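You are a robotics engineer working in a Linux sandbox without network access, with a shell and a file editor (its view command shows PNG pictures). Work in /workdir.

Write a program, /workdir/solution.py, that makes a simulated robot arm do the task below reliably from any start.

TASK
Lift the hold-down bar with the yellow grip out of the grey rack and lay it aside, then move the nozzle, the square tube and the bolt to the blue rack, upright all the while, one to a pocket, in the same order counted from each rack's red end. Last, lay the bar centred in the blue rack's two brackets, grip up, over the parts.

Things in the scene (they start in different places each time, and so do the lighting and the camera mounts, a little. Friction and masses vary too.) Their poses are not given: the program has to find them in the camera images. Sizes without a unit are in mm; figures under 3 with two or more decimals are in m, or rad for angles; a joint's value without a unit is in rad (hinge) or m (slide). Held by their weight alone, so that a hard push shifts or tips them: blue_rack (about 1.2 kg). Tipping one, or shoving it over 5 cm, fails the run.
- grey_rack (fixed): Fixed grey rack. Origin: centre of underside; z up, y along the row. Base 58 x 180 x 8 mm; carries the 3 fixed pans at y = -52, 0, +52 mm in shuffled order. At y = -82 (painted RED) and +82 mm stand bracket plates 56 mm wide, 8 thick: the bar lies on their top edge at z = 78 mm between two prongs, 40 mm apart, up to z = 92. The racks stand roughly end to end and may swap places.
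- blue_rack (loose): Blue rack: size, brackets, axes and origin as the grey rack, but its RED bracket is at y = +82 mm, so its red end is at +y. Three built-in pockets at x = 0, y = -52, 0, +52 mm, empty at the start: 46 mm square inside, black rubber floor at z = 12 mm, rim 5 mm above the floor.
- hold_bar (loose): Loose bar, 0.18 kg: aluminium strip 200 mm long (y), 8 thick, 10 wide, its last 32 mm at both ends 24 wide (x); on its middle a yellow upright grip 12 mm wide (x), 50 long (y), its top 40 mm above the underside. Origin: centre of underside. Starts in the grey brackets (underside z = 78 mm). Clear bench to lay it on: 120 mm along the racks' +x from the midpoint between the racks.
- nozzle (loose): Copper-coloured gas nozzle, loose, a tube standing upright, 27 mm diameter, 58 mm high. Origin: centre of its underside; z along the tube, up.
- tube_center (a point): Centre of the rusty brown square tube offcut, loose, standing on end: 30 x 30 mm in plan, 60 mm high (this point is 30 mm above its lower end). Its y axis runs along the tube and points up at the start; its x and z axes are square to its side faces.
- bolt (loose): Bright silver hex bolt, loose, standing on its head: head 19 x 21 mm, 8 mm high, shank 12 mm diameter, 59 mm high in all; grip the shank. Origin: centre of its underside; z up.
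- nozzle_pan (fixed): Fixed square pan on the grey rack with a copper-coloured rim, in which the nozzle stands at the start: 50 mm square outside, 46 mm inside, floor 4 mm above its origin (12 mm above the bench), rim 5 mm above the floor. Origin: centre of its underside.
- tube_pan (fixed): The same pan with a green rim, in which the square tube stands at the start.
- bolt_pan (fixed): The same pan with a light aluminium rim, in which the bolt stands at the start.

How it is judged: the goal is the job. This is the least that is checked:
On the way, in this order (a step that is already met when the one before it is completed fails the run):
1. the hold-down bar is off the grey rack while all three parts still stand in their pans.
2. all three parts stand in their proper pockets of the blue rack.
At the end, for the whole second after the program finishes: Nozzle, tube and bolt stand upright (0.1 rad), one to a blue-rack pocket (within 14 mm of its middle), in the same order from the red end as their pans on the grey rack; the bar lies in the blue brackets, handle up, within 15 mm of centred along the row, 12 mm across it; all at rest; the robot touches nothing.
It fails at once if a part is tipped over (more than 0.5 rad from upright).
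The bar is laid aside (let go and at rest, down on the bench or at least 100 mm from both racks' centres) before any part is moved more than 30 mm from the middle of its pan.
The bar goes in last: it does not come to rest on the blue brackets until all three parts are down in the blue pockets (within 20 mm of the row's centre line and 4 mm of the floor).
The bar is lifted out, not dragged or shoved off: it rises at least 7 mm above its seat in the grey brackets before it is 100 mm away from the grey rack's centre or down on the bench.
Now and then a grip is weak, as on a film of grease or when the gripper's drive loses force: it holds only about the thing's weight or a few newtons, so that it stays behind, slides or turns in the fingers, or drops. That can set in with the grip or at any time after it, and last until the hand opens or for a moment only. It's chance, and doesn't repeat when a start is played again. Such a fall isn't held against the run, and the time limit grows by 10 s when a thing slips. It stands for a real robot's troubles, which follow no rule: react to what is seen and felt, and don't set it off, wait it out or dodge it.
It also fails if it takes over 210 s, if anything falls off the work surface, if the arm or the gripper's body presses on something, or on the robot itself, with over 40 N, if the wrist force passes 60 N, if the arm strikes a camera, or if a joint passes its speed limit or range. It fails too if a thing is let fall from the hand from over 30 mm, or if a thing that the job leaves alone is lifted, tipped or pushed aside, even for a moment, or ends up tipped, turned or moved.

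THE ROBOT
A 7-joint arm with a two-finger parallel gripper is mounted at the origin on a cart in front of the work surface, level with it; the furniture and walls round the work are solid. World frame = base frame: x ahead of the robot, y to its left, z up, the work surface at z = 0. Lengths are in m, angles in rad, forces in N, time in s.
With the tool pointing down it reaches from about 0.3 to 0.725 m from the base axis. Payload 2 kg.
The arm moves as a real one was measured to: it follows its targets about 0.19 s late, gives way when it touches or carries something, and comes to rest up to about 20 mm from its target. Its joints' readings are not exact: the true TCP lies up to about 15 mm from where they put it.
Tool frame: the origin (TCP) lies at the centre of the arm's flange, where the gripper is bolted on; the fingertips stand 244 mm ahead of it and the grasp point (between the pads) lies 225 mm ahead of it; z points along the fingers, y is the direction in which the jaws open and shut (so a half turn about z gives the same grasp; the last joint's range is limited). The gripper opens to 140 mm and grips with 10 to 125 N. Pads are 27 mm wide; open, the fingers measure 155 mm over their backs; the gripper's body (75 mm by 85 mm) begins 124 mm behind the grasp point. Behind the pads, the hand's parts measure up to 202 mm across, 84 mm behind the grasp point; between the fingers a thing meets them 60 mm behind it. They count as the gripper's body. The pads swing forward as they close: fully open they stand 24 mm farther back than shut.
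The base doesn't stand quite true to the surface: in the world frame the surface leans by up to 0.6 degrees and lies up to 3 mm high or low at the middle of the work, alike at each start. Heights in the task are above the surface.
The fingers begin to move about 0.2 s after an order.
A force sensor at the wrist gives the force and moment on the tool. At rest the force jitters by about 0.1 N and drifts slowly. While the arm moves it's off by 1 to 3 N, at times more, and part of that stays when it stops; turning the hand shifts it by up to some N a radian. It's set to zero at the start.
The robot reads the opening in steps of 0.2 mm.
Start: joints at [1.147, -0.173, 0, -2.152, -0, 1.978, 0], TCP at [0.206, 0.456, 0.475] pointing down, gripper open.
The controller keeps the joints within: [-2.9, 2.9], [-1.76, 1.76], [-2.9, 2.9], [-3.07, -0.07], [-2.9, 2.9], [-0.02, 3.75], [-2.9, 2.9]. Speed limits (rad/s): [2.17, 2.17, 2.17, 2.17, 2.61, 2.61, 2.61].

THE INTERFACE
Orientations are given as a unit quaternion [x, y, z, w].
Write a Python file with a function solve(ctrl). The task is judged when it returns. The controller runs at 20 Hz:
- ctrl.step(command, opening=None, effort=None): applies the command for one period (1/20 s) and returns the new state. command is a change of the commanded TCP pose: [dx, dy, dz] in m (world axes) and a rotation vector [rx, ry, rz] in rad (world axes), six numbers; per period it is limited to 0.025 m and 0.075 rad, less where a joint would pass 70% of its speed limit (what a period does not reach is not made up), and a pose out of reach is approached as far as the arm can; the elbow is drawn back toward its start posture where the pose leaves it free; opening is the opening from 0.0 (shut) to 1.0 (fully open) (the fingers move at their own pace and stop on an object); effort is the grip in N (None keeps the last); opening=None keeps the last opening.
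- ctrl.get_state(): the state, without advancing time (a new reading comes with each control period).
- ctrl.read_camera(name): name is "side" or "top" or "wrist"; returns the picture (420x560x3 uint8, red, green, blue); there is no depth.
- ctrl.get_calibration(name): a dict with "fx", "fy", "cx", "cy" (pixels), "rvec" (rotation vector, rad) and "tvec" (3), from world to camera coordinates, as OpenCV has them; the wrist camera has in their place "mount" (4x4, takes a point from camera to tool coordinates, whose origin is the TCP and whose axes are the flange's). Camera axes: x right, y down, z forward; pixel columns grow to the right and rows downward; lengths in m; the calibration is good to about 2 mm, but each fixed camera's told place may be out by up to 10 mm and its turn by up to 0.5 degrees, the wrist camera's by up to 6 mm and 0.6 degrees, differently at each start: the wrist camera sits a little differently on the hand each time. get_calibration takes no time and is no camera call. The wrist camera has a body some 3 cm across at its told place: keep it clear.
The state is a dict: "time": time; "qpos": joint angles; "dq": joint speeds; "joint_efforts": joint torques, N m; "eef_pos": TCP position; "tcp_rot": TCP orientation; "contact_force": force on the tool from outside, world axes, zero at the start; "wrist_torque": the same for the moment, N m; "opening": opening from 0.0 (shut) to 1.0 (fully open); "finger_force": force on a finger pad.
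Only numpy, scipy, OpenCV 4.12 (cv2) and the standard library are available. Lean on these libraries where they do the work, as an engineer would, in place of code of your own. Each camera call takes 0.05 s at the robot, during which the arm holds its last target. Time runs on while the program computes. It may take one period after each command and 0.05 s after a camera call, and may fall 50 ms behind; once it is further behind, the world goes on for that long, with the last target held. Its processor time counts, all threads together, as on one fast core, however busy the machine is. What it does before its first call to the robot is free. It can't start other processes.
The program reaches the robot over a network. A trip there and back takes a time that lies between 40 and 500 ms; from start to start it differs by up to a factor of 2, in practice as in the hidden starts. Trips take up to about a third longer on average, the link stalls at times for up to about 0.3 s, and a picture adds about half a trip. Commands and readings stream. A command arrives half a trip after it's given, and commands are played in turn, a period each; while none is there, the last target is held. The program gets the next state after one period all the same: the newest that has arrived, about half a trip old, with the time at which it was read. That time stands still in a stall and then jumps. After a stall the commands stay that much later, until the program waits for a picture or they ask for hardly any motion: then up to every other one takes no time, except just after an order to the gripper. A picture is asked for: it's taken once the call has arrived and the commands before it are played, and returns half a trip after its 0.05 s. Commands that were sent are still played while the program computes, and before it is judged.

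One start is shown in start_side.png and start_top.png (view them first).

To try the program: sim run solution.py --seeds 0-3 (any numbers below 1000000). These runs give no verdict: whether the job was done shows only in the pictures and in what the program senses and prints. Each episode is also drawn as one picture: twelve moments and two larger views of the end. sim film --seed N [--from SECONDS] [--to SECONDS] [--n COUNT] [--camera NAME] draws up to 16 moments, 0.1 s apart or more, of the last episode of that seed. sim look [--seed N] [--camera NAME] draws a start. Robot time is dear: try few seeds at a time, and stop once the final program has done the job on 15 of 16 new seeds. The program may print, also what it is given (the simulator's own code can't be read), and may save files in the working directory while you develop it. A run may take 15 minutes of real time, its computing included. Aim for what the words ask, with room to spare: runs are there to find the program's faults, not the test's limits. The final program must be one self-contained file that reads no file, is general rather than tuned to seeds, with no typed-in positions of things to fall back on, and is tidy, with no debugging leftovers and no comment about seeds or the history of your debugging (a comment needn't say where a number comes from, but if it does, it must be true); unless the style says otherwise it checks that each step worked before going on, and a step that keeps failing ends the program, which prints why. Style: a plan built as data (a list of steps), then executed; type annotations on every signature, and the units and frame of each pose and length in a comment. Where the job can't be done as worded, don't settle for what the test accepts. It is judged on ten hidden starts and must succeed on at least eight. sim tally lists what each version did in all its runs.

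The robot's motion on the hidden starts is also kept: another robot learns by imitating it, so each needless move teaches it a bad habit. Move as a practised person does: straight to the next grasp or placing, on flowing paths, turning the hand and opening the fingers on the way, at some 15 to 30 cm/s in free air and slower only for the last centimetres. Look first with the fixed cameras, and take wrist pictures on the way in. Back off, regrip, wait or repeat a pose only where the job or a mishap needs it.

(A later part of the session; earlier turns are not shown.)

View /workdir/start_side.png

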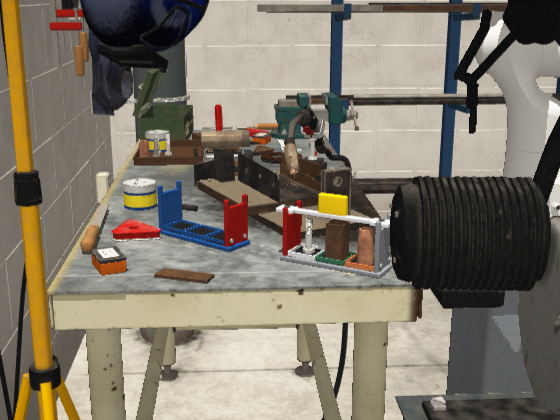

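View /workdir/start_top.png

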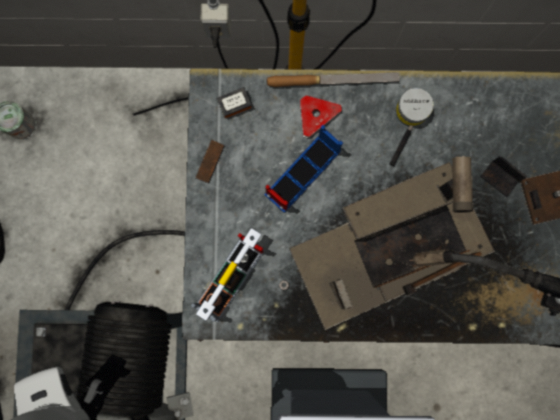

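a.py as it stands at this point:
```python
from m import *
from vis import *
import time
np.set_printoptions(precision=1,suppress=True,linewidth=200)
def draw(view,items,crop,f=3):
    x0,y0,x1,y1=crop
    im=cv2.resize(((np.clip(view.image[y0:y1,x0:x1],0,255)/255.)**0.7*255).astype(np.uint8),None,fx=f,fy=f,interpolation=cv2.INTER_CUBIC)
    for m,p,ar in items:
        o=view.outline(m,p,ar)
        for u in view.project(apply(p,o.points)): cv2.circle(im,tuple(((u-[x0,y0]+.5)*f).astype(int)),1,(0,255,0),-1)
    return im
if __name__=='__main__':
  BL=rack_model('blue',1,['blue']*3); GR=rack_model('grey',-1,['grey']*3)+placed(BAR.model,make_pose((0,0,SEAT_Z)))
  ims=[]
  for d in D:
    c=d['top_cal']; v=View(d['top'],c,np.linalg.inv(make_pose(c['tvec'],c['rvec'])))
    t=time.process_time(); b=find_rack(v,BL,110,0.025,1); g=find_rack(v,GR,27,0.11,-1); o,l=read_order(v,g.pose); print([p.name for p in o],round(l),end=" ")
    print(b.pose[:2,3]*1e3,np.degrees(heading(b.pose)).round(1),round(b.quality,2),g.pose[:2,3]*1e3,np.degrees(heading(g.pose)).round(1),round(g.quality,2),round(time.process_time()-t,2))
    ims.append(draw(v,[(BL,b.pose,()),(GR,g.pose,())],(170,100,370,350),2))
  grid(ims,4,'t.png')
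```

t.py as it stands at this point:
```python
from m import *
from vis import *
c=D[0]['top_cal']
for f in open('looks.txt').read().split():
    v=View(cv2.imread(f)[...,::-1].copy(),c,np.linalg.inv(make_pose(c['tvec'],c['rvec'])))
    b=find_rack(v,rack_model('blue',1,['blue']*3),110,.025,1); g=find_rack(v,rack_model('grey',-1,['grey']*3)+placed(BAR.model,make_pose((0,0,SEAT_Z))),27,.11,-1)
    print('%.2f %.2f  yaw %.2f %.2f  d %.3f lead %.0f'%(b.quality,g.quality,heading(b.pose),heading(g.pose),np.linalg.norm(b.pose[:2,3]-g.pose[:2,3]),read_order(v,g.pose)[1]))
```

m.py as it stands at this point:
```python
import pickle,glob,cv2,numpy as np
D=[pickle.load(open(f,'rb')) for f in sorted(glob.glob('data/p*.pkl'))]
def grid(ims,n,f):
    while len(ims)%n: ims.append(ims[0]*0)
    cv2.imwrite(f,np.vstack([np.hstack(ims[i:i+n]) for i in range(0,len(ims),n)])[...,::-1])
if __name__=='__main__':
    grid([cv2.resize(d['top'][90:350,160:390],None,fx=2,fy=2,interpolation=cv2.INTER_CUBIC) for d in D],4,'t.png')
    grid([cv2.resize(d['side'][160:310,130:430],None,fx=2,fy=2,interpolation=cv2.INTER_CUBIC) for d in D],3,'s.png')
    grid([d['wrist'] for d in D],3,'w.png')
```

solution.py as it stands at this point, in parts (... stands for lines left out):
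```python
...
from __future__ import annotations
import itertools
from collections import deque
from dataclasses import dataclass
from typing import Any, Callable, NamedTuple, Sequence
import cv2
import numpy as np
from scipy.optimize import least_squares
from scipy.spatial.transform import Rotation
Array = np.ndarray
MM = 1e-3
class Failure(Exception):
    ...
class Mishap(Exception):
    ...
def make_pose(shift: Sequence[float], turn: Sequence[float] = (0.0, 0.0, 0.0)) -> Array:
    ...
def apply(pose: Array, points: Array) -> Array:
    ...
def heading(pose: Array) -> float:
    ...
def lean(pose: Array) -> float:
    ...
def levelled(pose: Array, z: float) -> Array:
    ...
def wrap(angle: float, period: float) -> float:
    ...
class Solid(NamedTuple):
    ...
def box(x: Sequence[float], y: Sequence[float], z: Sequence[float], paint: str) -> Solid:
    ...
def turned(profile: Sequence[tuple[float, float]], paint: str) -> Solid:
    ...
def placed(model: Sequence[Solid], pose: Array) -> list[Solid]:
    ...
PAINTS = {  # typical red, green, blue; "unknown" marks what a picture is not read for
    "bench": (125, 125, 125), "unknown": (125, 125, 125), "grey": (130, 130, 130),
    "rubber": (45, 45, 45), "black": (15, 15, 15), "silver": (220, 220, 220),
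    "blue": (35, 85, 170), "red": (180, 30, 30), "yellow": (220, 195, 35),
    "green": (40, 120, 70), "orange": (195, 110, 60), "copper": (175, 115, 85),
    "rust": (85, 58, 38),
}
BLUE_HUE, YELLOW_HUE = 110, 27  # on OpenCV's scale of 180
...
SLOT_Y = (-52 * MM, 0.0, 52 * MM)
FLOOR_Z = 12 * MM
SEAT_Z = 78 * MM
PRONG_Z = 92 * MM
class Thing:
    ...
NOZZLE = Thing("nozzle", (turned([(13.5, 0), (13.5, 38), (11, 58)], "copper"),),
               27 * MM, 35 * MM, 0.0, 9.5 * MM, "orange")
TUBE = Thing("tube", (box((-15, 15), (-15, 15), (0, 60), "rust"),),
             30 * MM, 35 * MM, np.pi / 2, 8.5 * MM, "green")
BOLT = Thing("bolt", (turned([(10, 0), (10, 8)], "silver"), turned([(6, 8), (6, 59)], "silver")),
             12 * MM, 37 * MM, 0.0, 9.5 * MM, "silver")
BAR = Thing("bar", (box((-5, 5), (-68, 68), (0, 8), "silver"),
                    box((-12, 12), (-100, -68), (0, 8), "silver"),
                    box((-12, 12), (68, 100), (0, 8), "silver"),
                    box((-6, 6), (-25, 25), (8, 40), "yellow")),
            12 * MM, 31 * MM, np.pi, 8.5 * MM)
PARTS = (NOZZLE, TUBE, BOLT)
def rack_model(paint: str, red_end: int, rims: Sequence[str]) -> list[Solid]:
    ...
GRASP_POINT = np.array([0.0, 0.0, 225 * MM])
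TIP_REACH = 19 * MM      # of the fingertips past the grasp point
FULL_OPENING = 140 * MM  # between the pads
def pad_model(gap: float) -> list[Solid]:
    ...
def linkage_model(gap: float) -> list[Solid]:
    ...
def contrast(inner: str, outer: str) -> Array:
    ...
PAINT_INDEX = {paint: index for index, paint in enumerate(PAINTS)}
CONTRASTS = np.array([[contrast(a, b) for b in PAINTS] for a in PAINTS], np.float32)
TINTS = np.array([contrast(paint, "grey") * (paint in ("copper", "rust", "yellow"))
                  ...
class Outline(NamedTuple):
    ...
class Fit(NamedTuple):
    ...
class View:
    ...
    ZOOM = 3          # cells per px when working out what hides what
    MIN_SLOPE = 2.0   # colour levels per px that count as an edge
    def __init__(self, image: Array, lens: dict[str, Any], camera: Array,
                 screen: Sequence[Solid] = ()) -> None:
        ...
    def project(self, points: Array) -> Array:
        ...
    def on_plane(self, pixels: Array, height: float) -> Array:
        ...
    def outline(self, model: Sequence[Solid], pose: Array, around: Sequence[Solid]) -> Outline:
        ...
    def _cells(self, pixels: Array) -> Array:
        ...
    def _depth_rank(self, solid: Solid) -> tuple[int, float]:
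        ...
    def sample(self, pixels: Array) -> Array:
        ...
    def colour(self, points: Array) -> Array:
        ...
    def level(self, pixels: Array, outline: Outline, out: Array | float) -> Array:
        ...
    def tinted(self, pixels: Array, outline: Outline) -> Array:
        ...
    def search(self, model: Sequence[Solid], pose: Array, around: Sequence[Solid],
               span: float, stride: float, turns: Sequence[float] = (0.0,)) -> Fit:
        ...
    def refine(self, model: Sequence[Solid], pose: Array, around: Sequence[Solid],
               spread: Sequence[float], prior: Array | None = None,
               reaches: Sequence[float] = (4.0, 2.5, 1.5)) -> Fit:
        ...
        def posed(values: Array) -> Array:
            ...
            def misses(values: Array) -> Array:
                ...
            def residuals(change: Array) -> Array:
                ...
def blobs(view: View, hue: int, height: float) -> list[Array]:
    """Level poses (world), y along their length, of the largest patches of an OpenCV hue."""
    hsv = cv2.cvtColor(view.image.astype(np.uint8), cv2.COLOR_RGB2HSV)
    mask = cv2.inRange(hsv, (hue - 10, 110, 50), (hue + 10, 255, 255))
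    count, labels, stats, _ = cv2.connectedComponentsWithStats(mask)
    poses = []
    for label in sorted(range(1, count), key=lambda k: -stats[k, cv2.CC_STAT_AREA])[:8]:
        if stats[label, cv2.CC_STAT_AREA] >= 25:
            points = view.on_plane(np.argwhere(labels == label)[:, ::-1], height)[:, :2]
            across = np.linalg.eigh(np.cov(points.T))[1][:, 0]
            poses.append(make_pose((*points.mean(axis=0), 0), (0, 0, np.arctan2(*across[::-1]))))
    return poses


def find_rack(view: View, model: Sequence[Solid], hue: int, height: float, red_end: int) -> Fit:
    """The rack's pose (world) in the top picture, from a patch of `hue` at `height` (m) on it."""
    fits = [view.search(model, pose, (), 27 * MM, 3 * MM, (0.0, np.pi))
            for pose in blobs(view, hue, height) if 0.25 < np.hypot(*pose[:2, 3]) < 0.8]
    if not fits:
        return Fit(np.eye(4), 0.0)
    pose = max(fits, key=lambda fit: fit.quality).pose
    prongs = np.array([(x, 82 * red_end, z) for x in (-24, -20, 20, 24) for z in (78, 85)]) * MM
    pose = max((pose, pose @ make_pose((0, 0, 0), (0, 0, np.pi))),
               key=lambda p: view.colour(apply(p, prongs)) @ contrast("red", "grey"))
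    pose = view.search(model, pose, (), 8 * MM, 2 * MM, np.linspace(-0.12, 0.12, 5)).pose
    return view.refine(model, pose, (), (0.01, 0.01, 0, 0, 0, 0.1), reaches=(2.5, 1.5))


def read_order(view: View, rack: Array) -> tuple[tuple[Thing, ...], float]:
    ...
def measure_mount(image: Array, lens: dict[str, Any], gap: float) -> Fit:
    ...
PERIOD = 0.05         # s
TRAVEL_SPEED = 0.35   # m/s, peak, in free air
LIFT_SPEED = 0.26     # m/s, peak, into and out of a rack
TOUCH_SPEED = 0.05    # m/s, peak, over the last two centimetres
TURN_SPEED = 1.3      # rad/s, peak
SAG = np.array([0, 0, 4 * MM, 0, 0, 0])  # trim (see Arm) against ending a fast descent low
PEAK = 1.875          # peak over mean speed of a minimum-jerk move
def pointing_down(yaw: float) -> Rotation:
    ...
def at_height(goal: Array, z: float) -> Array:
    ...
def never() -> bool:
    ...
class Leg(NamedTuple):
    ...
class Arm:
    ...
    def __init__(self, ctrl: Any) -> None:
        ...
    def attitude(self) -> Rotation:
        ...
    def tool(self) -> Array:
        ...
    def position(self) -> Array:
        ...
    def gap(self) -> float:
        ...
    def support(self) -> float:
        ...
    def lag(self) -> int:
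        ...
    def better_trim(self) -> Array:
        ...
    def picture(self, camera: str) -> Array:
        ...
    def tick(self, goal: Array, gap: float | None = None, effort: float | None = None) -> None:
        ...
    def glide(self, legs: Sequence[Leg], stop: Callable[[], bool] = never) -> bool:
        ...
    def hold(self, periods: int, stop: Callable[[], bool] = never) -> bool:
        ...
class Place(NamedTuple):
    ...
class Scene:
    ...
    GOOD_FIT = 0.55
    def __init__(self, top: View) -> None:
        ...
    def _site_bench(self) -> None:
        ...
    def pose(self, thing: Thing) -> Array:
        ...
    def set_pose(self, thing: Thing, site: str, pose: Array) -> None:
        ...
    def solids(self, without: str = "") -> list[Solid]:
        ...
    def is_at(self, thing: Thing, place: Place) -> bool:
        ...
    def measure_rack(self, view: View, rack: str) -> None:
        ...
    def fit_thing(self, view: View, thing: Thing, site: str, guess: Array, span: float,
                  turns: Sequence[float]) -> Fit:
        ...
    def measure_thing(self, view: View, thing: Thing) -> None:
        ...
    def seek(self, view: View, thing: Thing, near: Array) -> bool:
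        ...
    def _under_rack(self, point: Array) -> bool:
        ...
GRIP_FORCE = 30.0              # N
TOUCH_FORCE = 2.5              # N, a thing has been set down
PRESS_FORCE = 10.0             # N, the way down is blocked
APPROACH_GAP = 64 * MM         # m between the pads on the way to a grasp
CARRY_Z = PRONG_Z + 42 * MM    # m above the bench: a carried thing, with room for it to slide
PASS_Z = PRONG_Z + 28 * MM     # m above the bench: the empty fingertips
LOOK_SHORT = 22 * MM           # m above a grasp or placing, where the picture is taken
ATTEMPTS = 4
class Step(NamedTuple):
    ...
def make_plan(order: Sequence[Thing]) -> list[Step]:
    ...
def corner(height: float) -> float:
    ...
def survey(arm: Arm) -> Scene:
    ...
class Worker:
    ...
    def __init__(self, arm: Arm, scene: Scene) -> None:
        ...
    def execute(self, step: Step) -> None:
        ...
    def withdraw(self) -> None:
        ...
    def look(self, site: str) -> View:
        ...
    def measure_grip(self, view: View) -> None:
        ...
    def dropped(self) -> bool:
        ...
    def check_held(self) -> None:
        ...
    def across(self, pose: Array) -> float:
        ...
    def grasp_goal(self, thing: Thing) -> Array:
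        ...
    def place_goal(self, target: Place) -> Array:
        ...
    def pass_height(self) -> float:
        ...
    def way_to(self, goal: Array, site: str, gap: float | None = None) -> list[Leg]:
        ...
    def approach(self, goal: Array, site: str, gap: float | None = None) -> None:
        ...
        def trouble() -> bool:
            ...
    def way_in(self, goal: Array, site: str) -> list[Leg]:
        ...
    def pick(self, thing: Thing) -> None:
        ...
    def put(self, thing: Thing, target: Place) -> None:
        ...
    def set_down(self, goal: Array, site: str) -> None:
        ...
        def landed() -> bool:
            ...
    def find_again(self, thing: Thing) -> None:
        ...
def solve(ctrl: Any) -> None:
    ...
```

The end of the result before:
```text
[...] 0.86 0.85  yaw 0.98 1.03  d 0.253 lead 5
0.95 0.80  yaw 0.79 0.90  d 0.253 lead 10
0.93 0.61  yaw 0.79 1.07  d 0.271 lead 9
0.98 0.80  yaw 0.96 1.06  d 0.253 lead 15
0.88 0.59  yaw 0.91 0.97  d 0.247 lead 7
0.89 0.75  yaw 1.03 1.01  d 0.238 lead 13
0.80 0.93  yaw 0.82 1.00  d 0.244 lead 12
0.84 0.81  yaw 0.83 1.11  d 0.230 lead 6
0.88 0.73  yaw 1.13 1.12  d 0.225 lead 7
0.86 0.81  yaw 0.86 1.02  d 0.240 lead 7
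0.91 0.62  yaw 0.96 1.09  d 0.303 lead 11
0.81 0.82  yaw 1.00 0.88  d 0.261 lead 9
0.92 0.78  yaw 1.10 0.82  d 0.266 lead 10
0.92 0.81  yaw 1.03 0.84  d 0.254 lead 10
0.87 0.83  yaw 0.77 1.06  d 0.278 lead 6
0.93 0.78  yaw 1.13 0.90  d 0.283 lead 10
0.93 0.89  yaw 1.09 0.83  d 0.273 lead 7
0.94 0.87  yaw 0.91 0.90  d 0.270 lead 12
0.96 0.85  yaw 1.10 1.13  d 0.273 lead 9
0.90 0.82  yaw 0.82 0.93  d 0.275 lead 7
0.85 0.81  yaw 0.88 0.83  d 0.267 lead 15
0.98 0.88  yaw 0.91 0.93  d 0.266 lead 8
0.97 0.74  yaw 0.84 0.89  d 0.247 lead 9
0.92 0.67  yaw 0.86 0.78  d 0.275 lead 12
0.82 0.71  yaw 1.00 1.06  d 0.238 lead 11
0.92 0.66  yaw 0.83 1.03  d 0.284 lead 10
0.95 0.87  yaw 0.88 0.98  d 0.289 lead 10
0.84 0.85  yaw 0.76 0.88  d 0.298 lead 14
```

```bash
cd /workdir; cat > t2.py <<'E'
from a import *
c=D[0]['top_cal']; F=open('looks.txt').read().split(); ims=[]
for k in (5,1,16,12):
    v=View(cv2.imread(F[k])[...,::-1].copy(),c,np.linalg.inv(make_pose(c['tvec'],c['rvec'])))
    BL=rack_model('blue',1,['blue']*3); GR=rack_model('grey',-1,['grey']*3)+placed(BAR.model,make_pose((0,0,SEAT_Z)))
    b=find_rack(v,BL,110,.025,1); g=find_rack(v,GR,27,.11,-1); print([(p[:2,3]*1e3,heading(p)) for p in blobs(v,110,.025)],b.pose[:2,3]*1e3)
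    ims.append(draw(v,[(BL,b.pose,()),(GR,g.pose,())],(170,100,370,350),2.5))
grid(ims,4,'t.png')
E
python3 t2.py
```

View /workdir/t.png

```text
[(array([635.5,  38.6]), -2.2775437897334223), (array([552.4, 126.7]), 2.38020873857549)] [651.   25.7]
[(array([594.1,  97.9]), -2.209550885464279), (array([662.7,  52. ]), 2.5083921331596537), (array([522. , 159.3]), 2.511708110174129)] [588.2 104.4]
[(array([624. ,  92.6]), -2.2529494911761923), (array([700.7,  40.6]), 2.489777820737844)] [627.5  94.3]
[(array([426.3, 220.5]), -2.147638407141104)] [418.4 228.1]
```

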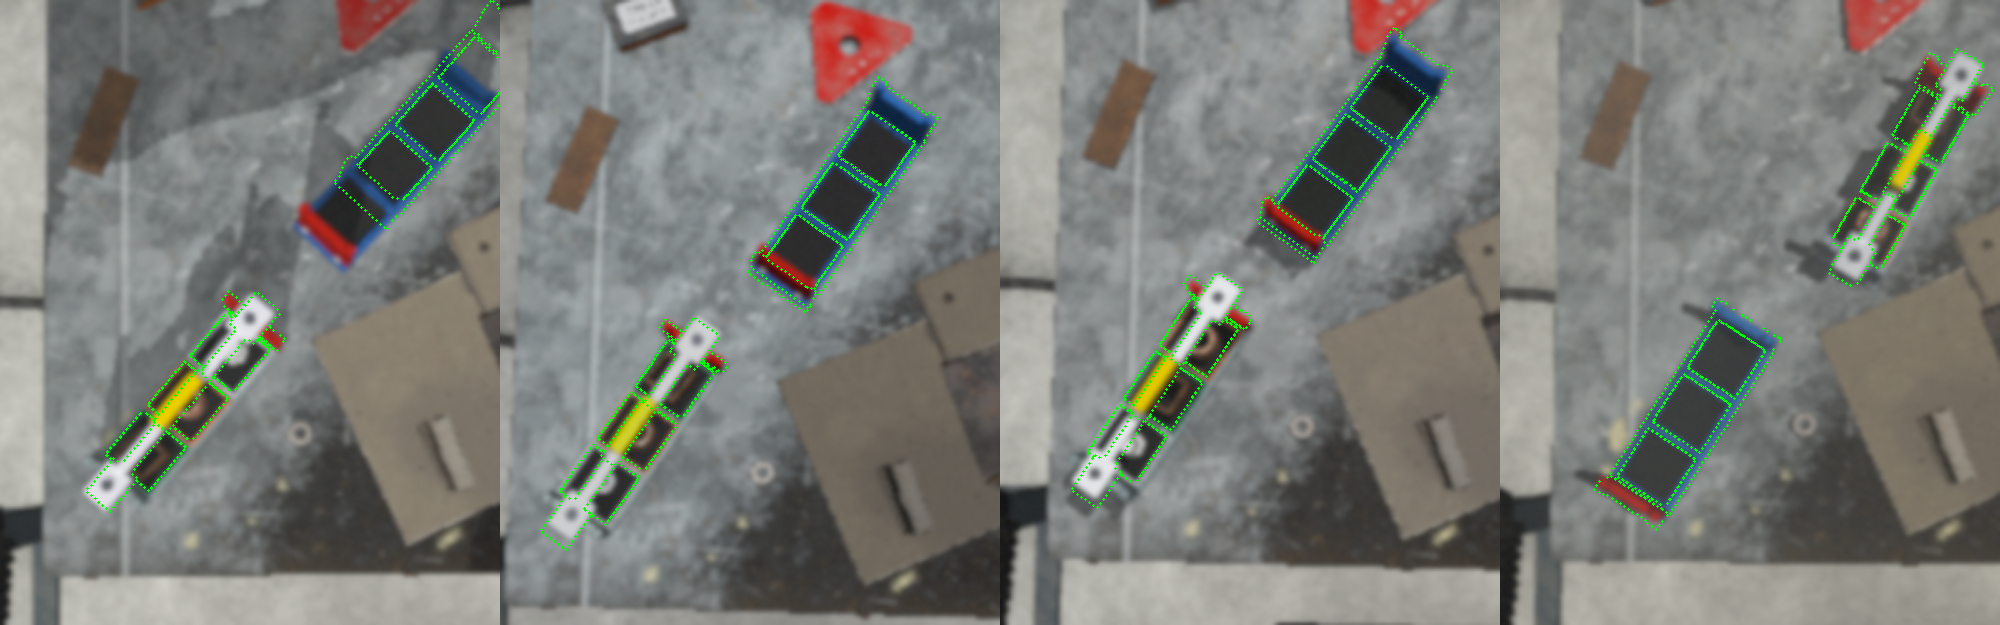

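```bash
cd /workdir; python3 - <<'E'
def sub(s,a,b):
    assert s.count(a)==1,(s.count(a),a)
    return s.replace(a,b)
s=open('solution.py').read()
s=sub(s,'''    mask = cv2.inRange(hsv, (hue - 10, 110, 50), (hue + 10, 255, 255))
''','''    mask = cv2.inRange(hsv, (hue - 10, 100, 40), (hue + 10, 255, 255))
    mask = cv2.morphologyEx(mask, cv2.MORPH_CLOSE, np.ones((7, 7), np.uint8))
''')
s=sub(s,"(), 27 * MM, 3 * MM, (0.0, np.pi))","(), 60 * MM, 3 * MM, (0.0, np.pi))")
open('solution.py','w').write(s)
E
cp solution.py vis.py; python3 t.py | sort | awk '{print}' | head -50; python3 a.py
```

```text
0.73 0.85  yaw 0.94 0.93  d 0.249 lead 14
0.76 0.85  yaw 1.08 0.89  d 0.271 lead 6
0.80 0.76  yaw 0.96 1.09  d 0.244 lead 11
0.82 0.72  yaw 1.00 1.05  d 0.238 lead 11
0.83 0.82  yaw 0.83 1.11  d 0.230 lead 6
0.83 0.84  yaw 0.76 0.88  d 0.298 lead 14
0.84 0.81  yaw 0.86 1.02  d 0.241 lead 7
0.84 0.92  yaw 0.82 1.00  d 0.244 lead 12
0.85 0.62  yaw 0.87 0.98  d 0.286 lead 7
0.85 0.80  yaw 1.00 0.87  d 0.261 lead 9
0.85 0.82  yaw 0.97 0.99  d 0.242 lead 11
0.85 0.87  yaw 0.98 1.03  d 0.253 lead 5
0.86 0.83  yaw 0.77 1.06  d 0.278 lead 6
0.87 0.74  yaw 1.03 1.01  d 0.239 lead 13
0.88 0.62  yaw 0.91 0.96  d 0.247 lead 7
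0.88 0.72  yaw 1.13 1.12  d 0.226 lead 7
0.88 0.81  yaw 0.87 0.83  d 0.267 lead 15
0.89 0.68  yaw 0.86 0.78  d 0.275 lead 12
0.89 0.80  yaw 1.03 0.84  d 0.254 lead 10
0.90 0.84  yaw 0.94 1.01  d 0.241 lead 13
0.91 0.63  yaw 0.96 1.09  d 0.303 lead 10
0.91 0.78  yaw 0.87 0.81  d 0.266 lead 11
0.91 0.81  yaw 0.92 0.85  d 0.231 lead 8
0.92 0.61  yaw 0.83 1.02  d 0.283 lead 10
0.92 0.79  yaw 1.10 0.82  d 0.267 lead 10
0.92 0.81  yaw 0.82 0.93  d 0.274 lead 7
0.92 0.82  yaw 1.06 0.99  d 0.264 lead 13
0.93 0.69  yaw 0.86 0.85  d 0.266 lead 12
0.93 0.79  yaw 1.13 0.90  d 0.283 lead 10
0.93 0.86  yaw 0.91 0.90  d 0.270 lead 12
0.93 0.86  yaw 1.09 0.83  d 0.272 lead 7
0.94 0.80  yaw 0.79 0.90  d 0.253 lead 10
0.95 0.62  yaw 0.79 1.07  d 0.271 lead 10
0.95 0.85  yaw 0.88 0.98  d 0.289 lead 10
0.95 0.88  yaw 1.02 0.77  d 0.259 lead 11
0.96 0.72  yaw 0.84 0.88  d 0.247 lead 9
0.96 0.84  yaw 1.10 1.13  d 0.273 lead 9
0.98 0.78  yaw 0.80 0.84  d 0.252 lead 14
0.98 0.79  yaw 0.96 1.05  d 0.253 lead 15
0.99 0.88  yaw 0.91 0.93  d 0.266 lead 8
['nozzle', 'tube', 'bolt'] 13 [414.1 284.9] 53.0 0.98 [617.2  99.4] 64.2 0.87 0.25
['tube', 'bolt', 'nozzle'] 10 [417.4 249.1] 60.5 1.0 [647.   69.8] 48.3 0.69 0.23
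['tube', 'nozzle', 'bolt'] 9 [648.6 103.9] 45.8 0.99 [416.8 246.7] 46.6 0.96 0.28
['nozzle', 'bolt', 'tube'] 11 [398.9 232.4] 48.0 0.98 [614.4  77.7] 57.4 0.91 0.24
['bolt', 'nozzle', 'tube'] 15 [630.4  86.9] 47.8 0.98 [435.  255.7] 46.0 0.89 0.3
['tube', 'bolt', 'nozzle'] 14 [434.5 266.9] 45.3 0.95 [610.2  82.8] 50.2 0.85 0.24
['tube', 'nozzle', 'bolt'] 12 [660.   93.4] 51.8 0.98 [421.2 241.6] 52.2 0.97 0.23
['nozzle', 'bolt', 'tube'] 9 [428.7 269.8] 61.8 0.99 [629.  109.4] 48.7 0.83 0.24
['tube', 'nozzle', 'bolt'] 11 [653.   79.6] 52.2 0.99 [410.9 270. ] 60.6 0.8 0.34
['tube', 'nozzle', 'bolt'] 12 [449.3 247.5] 63.3 0.99 [655.9 113.8] 60.7 0.8 0.25
['bolt', 'nozzle', 'tube'] 10 [634.3  76. ] 61.8 0.99 [442.7 242.2] 47.3 0.83 0.29
['bolt', 'tube', 'nozzle'] 11 [605.  110.8] 47.4 0.99 [389.7 250.9] 44.9 0.91 0.29
```

```bash
cd /workdir; sim run solution.py --seeds 1000-1007 | tee fin1.txt | grep -v printed
```

```text
seed 1000: ran (56.68 s, 0.43 s of it while the program computed)
  peaks (forces smoothed over 0.04 s; joint_speed as a share of its limit): {'wrist_N': 11.64, 'joint_speed': 0.51}
    12.2 s: the bar is in place (bench), -0.0 mm across and -0.6 mm along the row
    24.5 s: the tube is in place (blue), +0.7 mm across and -2.2 mm along the row
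    35.2 s: the bolt is in place (blue), +1.3 mm across and -0.8 mm along the row
    45.0 s: the nozzle is in place (blue), +0.7 mm across and -1.7 mm along the row
    54.5 s: the bar is in place (blue), -0.2 mm across and -2.6 mm along the row
seed 1001: ran (53.94 s, 0.46 s of it while the program computed)
  peaks (forces smoothed over 0.04 s; joint_speed as a share of its limit): {'wrist_N': 10.69, 'joint_speed': 0.53}
    11.4 s: the bar is in place (bench), +1.1 mm across and -1.2 mm along the row
    21.4 s: the nozzle is in place (blue), +0.3 mm across and -2.2 mm along the row
    31.2 s: the tube is in place (blue), +1.1 mm across and +0.4 mm along the row
    42.1 s: the bolt is in place (blue), +2.4 mm across and +1.8 mm along the row
    51.7 s: the bar is in place (blue), -0.8 mm across and +0.0 mm along the row
seed 1002: ran (55.98 s, 0.57 s of it while the program computed)
  peaks (forces smoothed over 0.04 s; joint_speed as a share of its limit): {'wrist_N': 11.7, 'joint_speed': 0.51}
    12.0 s: the bar is in place (bench), +0.5 mm across and +0.8 mm along the row
    24.1 s: the nozzle is in place (blue), +1.2 mm across and -1.9 mm along the row
    35.1 s: the bolt is in place (blue), +1.1 mm across and -0.6 mm along the row
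    44.4 s: the tube is in place (blue), +1.4 mm across and -2.8 mm along the row
    53.8 s: the bar is in place (blue), +1.6 mm across and -2.0 mm along the row
seed 1003: ran (53.21 s, 0.53 s of it while the program computed)
  peaks (forces smoothed over 0.04 s; joint_speed as a share of its limit): {'wrist_N': 10.06, 'joint_speed': 0.55}
    10.9 s: the bar is in place (bench), +1.3 mm across and -1.4 mm along the row
    21.0 s: the bolt is in place (blue), +0.1 mm across and -1.6 mm along the row
    31.0 s: the tube is in place (blue), +2.2 mm across and +0.6 mm along the row
    41.8 s: the nozzle is in place (blue), +2.5 mm across and +1.0 mm along the row
    51.0 s: the bar is in place (blue), +0.1 mm across and -0.6 mm along the row
seed 1004: ran (53.19 s, 0.53 s of it while the program computed)
  peaks (forces smoothed over 0.04 s; joint_speed as a share of its limit): {'wrist_N': 10.96, 'joint_speed': 0.56}
    11.1 s: the bar is in place (bench), +1.3 mm across and -1.9 mm along the row
    21.5 s: the bolt is in place (blue), +0.1 mm across and -0.8 mm along the row
    31.2 s: the nozzle is in place (blue), +2.0 mm across and +0.8 mm along the row
    42.0 s: the tube is in place (blue), +3.5 mm across and +2.1 mm along the row
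    51.0 s: the bar is in place (blue), +0.5 mm across and -0.6 mm along the row
seed 1005: ran (58.92 s, 0.5 s of it while the program computed)
  peaks (forces smoothed over 0.04 s; joint_speed as a share of its limit): {'wrist_N': 10.93, 'joint_speed': 0.49}
    12.6 s: the bar is in place (bench), +0.2 mm across and -1.3 mm along the row
    25.3 s: the nozzle is in place (blue), +0.9 mm across and -1.2 mm along the row
    36.5 s: the tube is in place (blue), +1.4 mm across and -0.3 mm along the row
    46.8 s: the bolt is in place (blue), +0.8 mm across and -1.1 mm along the row
    56.6 s: the bar is in place (blue), -1.5 mm across and -5.4 mm along the row
seed 1006: ran (52.17 s, 0.41 s of it while the program computed)
  peaks (forces smoothed over 0.04 s; joint_speed as a share of its limit): {'wrist_N': 18.39, 'joint_speed': 0.52}
    11.4 s: the bar is in place (bench), -0.1 mm across and +0.5 mm along the row
    23.0 s: the nozzle is in place (blue), +0.9 mm across and -2.4 mm along the row
    32.2 s: the bolt is in place (blue), +0.2 mm across and +1.5 mm along the row
    41.0 s: the tube is in place (blue), +1.6 mm across and -2.5 mm along the row
    50.0 s: the bar is in place (blue), -0.9 mm across and -4.4 mm along the row
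seed 1007: ran (56.16 s, 0.49 s of it while the program computed)
  peaks (forces smoothed over 0.04 s; joint_speed as a share of its limit): {'wrist_N': 9.76, 'joint_speed': 0.53}
    12.0 s: the bar is in place (bench), -0.1 mm across and +1.3 mm along the row
    24.0 s: the nozzle is in place (blue), +1.1 mm across and -2.0 mm along the row
    34.9 s: the tube is in place (blue), +1.6 mm across and -0.8 mm along the row
    44.6 s: the bolt is in place (blue), +1.2 mm across and -1.8 mm along the row
    53.9 s: the bar is in place (blue), -0.7 mm across and -3.9 mm along the row
seed 1000 drawn, picture: /workdir/pics/film_44_1000.png
seed 1001 drawn, picture: /workdir/pics/film_44_1001.png
seed 1002 drawn, picture: /workdir/pics/film_44_1002.png
seed 1003 drawn, picture: /workdir/pics/film_44_1003.png
seed 1004 drawn, picture: /workdir/pics/film_44_1004.png
seed 1005 drawn, picture: /workdir/pics/film_44_1005.png
seed 1006 drawn, picture: /workdir/pics/film_44_1006.png
seed 1007 drawn, picture: /workdir/pics/film_44_1007.png
8 run
```

```bash
cd /workdir; sim run solution.py --seeds 1008-1015 | tee fin2.txt | grep -v printed
python3 - <<'E'
import cv2,glob,numpy as np
from m import grid
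ims=[]
for s in range(1000,1016):
    im=cv2.imread(glob.glob('pics/film_*_%d.png'%s)[0])[...,::-1]
    w=cv2.resize(im[770:1030,190:390],None,fx=1.3,fy=1.3); sd=cv2.resize(im[530:630,950:1140],(260,137),interpolation=cv2.INTER_CUBIC); tp=cv2.resize(im[730:980,790:1100],(260,210))
    o=np.vstack([w,sd,tp]).copy(); cv2.putText(o,str(s),(5,20),0,.6,(255,0,255),2); ims.append(o)
grid(ims,8,'w.png')
E
```

View /workdir/w.png

```text
seed 1008: ran (54.81 s, 0.48 s of it while the program computed)
  peaks (forces smoothed over 0.04 s; joint_speed as a share of its limit): {'wrist_N': 9.76, 'joint_speed': 0.55}
    11.7 s: the bar is in place (bench), +0.5 mm across and +0.8 mm along the row
    23.4 s: the tube is in place (blue), +0.7 mm across and -0.9 mm along the row
    34.1 s: the bolt is in place (blue), +1.3 mm across and -0.3 mm along the row
    43.5 s: the nozzle is in place (blue), +0.6 mm across and -2.0 mm along the row
    52.6 s: the bar is in place (blue), +2.0 mm across and -2.7 mm along the row
seed 1009: ran (51.0 s, 0.68 s of it while the program computed)
  peaks (forces smoothed over 0.04 s; joint_speed as a share of its limit): {'wrist_N': 10.6, 'joint_speed': 0.55}
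    10.6 s: the bar is in place (bench), +1.0 mm across and -1.7 mm along the row
    20.5 s: the bolt is in place (blue), +0.1 mm across and -2.3 mm along the row
    29.8 s: the nozzle is in place (blue), +2.7 mm across and +1.3 mm along the row
    40.2 s: the tube is in place (blue), +3.2 mm across and +2.7 mm along the row
    48.9 s: the bar is in place (blue), +0.3 mm across and -1.0 mm along the row
seed 1010: ran (57.33 s, 0.39 s of it while the program computed)
  peaks (forces smoothed over 0.04 s; joint_speed as a share of its limit): {'wrist_N': 11.25, 'joint_speed': 0.52}
    12.3 s: the bar is in place (bench), +0.3 mm across and +0.1 mm along the row
    24.3 s: the nozzle is in place (blue), +1.1 mm across and -1.8 mm along the row
    35.7 s: the tube is in place (blue), +1.0 mm across and -0.2 mm along the row
    45.7 s: the bolt is in place (blue), +0.2 mm across and -2.3 mm along the row
    55.1 s: the bar is in place (blue), -0.9 mm across and -2.6 mm along the row
seed 1011: ran (56.26 s, 0.34 s of it while the program computed)
  peaks (forces smoothed over 0.04 s; joint_speed as a share of its limit): {'wrist_N': 10.88, 'joint_speed': 0.49}
    10.8 s: the bar is in place (bench), -0.3 mm across and -1.4 mm along the row
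    22.1 s: the bolt is in place (blue), +1.3 mm across and -1.6 mm along the row
    31.5 s: the nozzle is in place (blue), +1.3 mm across and -0.5 mm along the row
    39.8 s: the tube is in place (blue), +0.7 mm across and -1.0 mm along the row
    44.5 s: the bar slipped out of the fingers
    54.2 s: the bar is in place (blue), -0.2 mm across and -2.6 mm along the row
seed 1012: ran (49.38 s, 0.5 s of it while the program computed)
  peaks (forces smoothed over 0.04 s; joint_speed as a share of its limit): {'wrist_N': 15.56, 'joint_speed': 0.53}
    10.3 s: the bar is in place (bench), +1.3 mm across and -1.0 mm along the row
    19.5 s: the bolt is in place (blue), +0.7 mm across and -1.6 mm along the row
    28.6 s: the tube is in place (blue), +2.3 mm across and +1.1 mm along the row
    38.9 s: the nozzle is in place (blue), +2.8 mm across and +1.5 mm along the row
    47.5 s: the bar is in place (blue), +1.8 mm across and +1.2 mm along the row
seed 1013: ran (50.91 s, 0.53 s of it while the program computed)
  peaks (forces smoothed over 0.04 s; joint_speed as a share of its limit): {'wrist_N': 9.79, 'joint_speed': 0.56}
    10.7 s: the bar is in place (bench), +1.1 mm across and -2.0 mm along the row
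    20.2 s: the tube is in place (blue), -0.2 mm across and -1.7 mm along the row
    29.5 s: the nozzle is in place (blue), +2.6 mm across and -0.3 mm along the row
    40.1 s: the bolt is in place (blue), +3.0 mm across and +2.1 mm along the row
    48.8 s: the bar is in place (blue), -0.4 mm across and +0.9 mm along the row
seed 1014: ran (52.48 s, 0.47 s of it while the program computed)
  peaks (forces smoothed over 0.04 s; joint_speed as a share of its limit): {'wrist_N': 11.2, 'joint_speed': 0.5}
    11.3 s: the bar is in place (bench), +0.6 mm across and -0.3 mm along the row
    22.7 s: the bolt is in place (blue), +0.9 mm across and +0.1 mm along the row
    32.8 s: the tube is in place (blue), +1.4 mm across and -0.5 mm along the row
    41.9 s: the nozzle is in place (blue), +0.6 mm across and -1.7 mm along the row
    50.4 s: the bar is in place (blue), -0.4 mm across and -2.7 mm along the row
seed 1015: ran (54.25 s, 0.53 s of it while the program computed)
  peaks (forces smoothed over 0.04 s; joint_speed as a share of its limit): {'wrist_N': 10.62, 'joint_speed': 0.48}
    11.6 s: the bar is in place (bench), +0.2 mm across and -0.7 mm along the row
    23.4 s: the bolt is in place (blue), +0.6 mm across and -1.4 mm along the row
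    33.7 s: the tube is in place (blue), +1.4 mm across and -0.8 mm along the row
    43.0 s: the nozzle is in place (blue), +0.2 mm across and -1.6 mm along the row
    52.0 s: the bar is in place (blue), -0.6 mm across and -3.5 mm along the row
seed 1008 drawn, picture: /workdir/pics/film_52_1008.png
seed 1009 drawn, picture: /workdir/pics/film_52_1009.png
seed 1010 drawn, picture: /workdir/pics/film_52_1010.png
seed 1011 drawn, picture: /workdir/pics/film_52_1011.png
seed 1012 drawn, picture: /workdir/pics/film_52_1012.png
seed 1013 drawn, picture: /workdir/pics/film_52_1013.png
seed 1014 drawn, picture: /workdir/pics/film_52_1014.png
seed 1015 drawn, picture: /workdir/pics/film_52_1015.png
8 run
```

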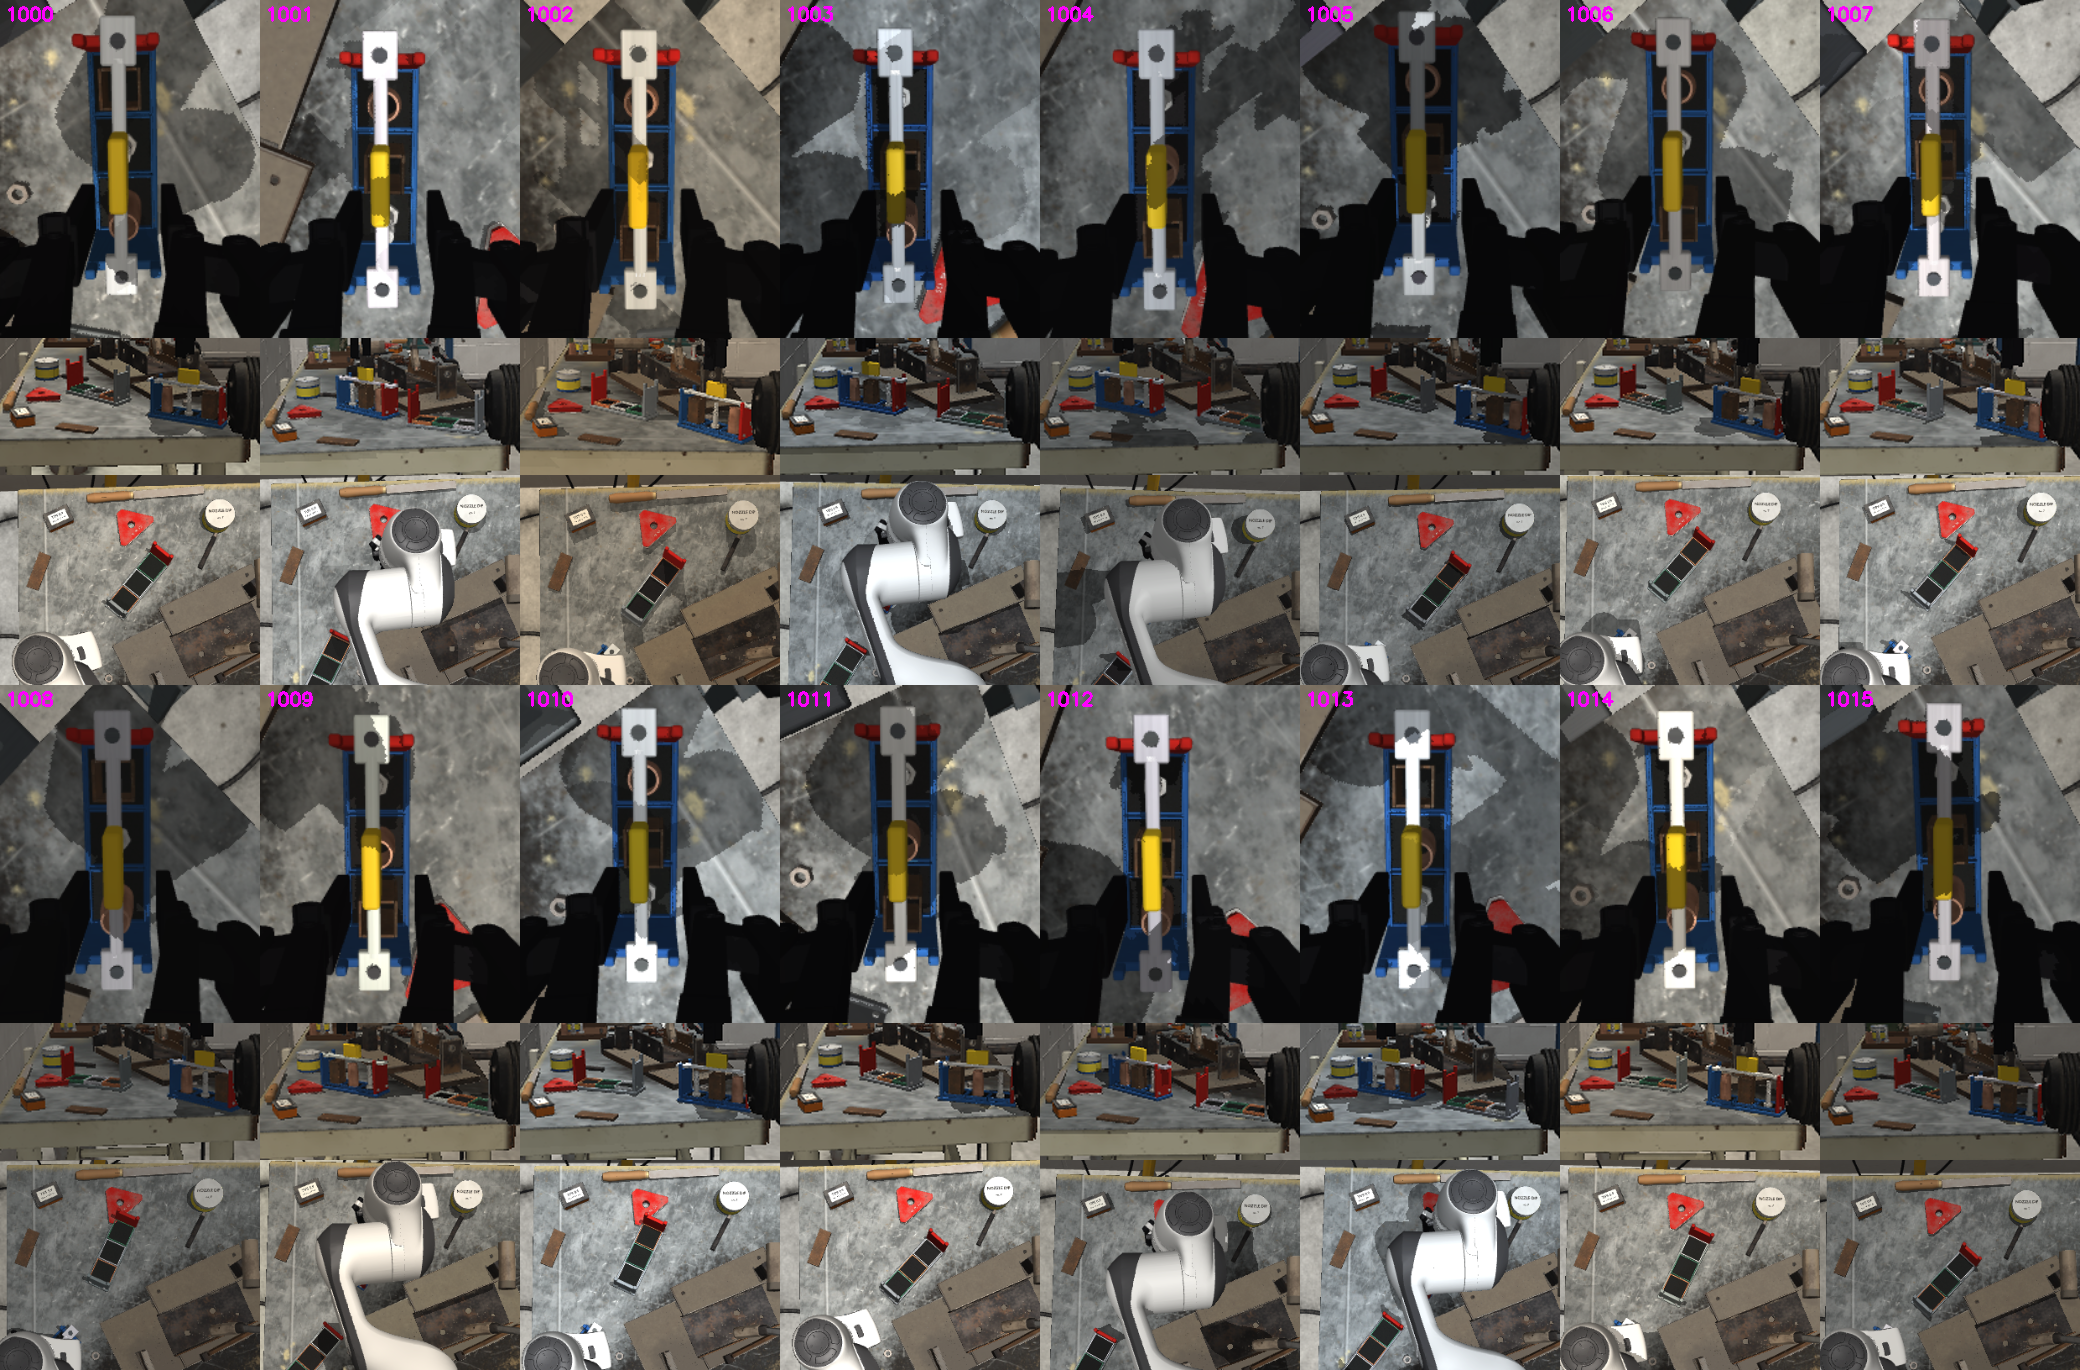

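```bash
cd /workdir; sim film --seed 1011 --from 42.6 --to 46.6 --n 8 --camera side; cp $(ls -t pics/part*1011*.png | head -1) w.png; sim tally | tail -30; grep -n "open(\|pickle\|seed" solution.py; wc -l solution.py
```

View /workdir/w.png

```text
picture: /workdir/pics/part_1_1011.png
version 1, probe.py: 2 runs, on seeds 0-1; peak wrist force 0 N, highest fall 0 mm, largest shift of a thing to be left alone 0 mm
version 2, probe.py: 10 runs, on seeds 2-11; peak wrist force 0 N, highest fall 0 mm, largest shift of a thing to be left alone 0 mm
version 3, probe2.py: 3 runs, on seeds 0-2; peak wrist force 1 N, highest fall 0 mm, largest shift of a thing to be left alone 0 mm
version 4, dev.py: 2 runs, on seeds 0-1; peak wrist force 21 N, highest fall 0 mm, largest shift of a thing to be left alone 0 mm
version 5, dev.py: 3 runs, on seeds 1-3; peak wrist force 9 N, highest fall 0 mm, largest shift of a thing to be left alone 0 mm
version 6, dev.py: 6 runs, on seeds 4-9; peak wrist force 19 N, highest fall 0 mm, largest shift of a thing to be left alone 0 mm
version 7, dev.py: 6 runs, on seeds 9-14; peak wrist force 12 N, highest fall 0 mm, largest shift of a thing to be left alone 0 mm
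version 8, inj1.py: 2 runs, on seeds 15-16; peak wrist force 28 N, highest fall 706 mm, largest shift of a thing to be left alone 0 mm
version 9, inj2.py: 2 runs, on seeds 17-18; peak wrist force 60 N, highest fall 101 mm, largest shift of a thing to be left alone 16 mm
version 10, solution.py as it stands: 16 runs, on seeds 1000-1015; peak wrist force 18 N, highest fall 0 mm, largest shift of a thing to be left alone 0 mm
1045 solution.py
```

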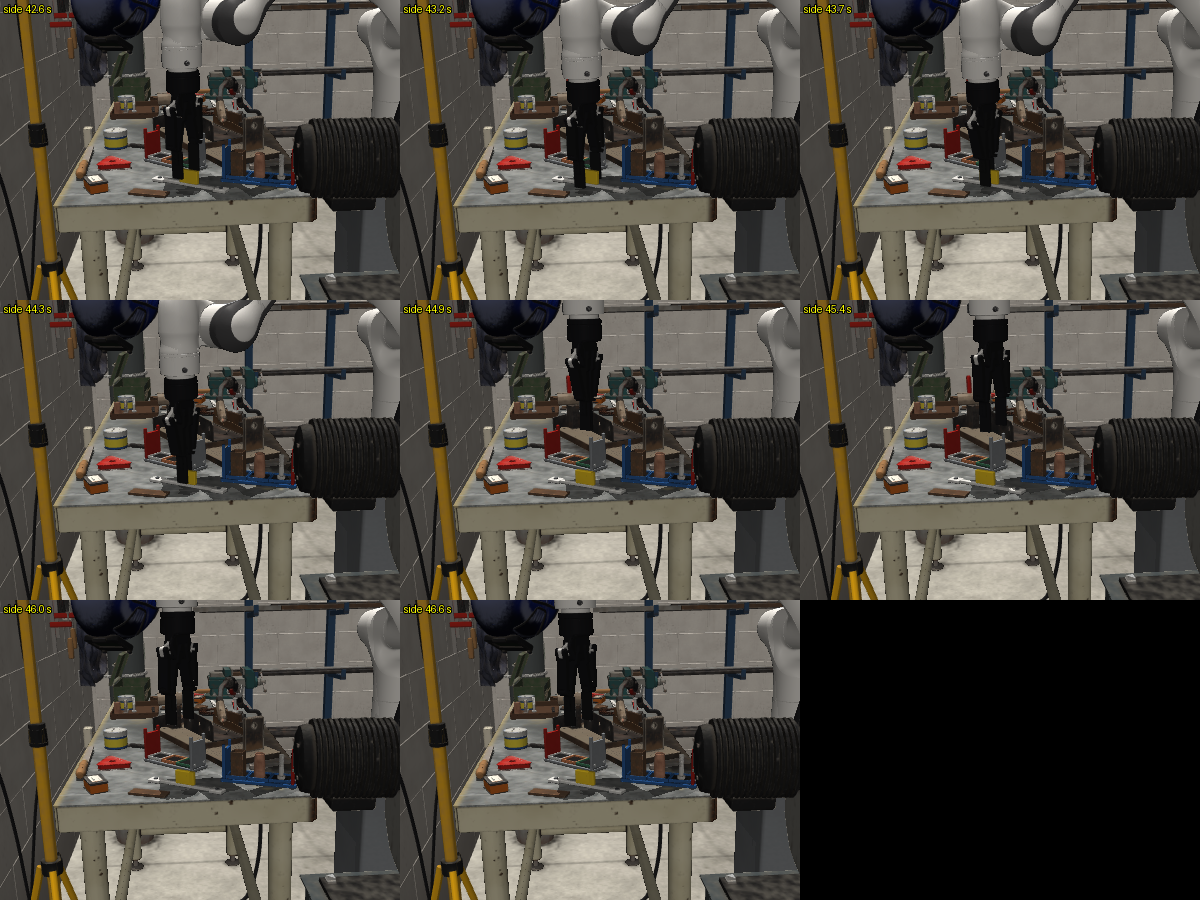

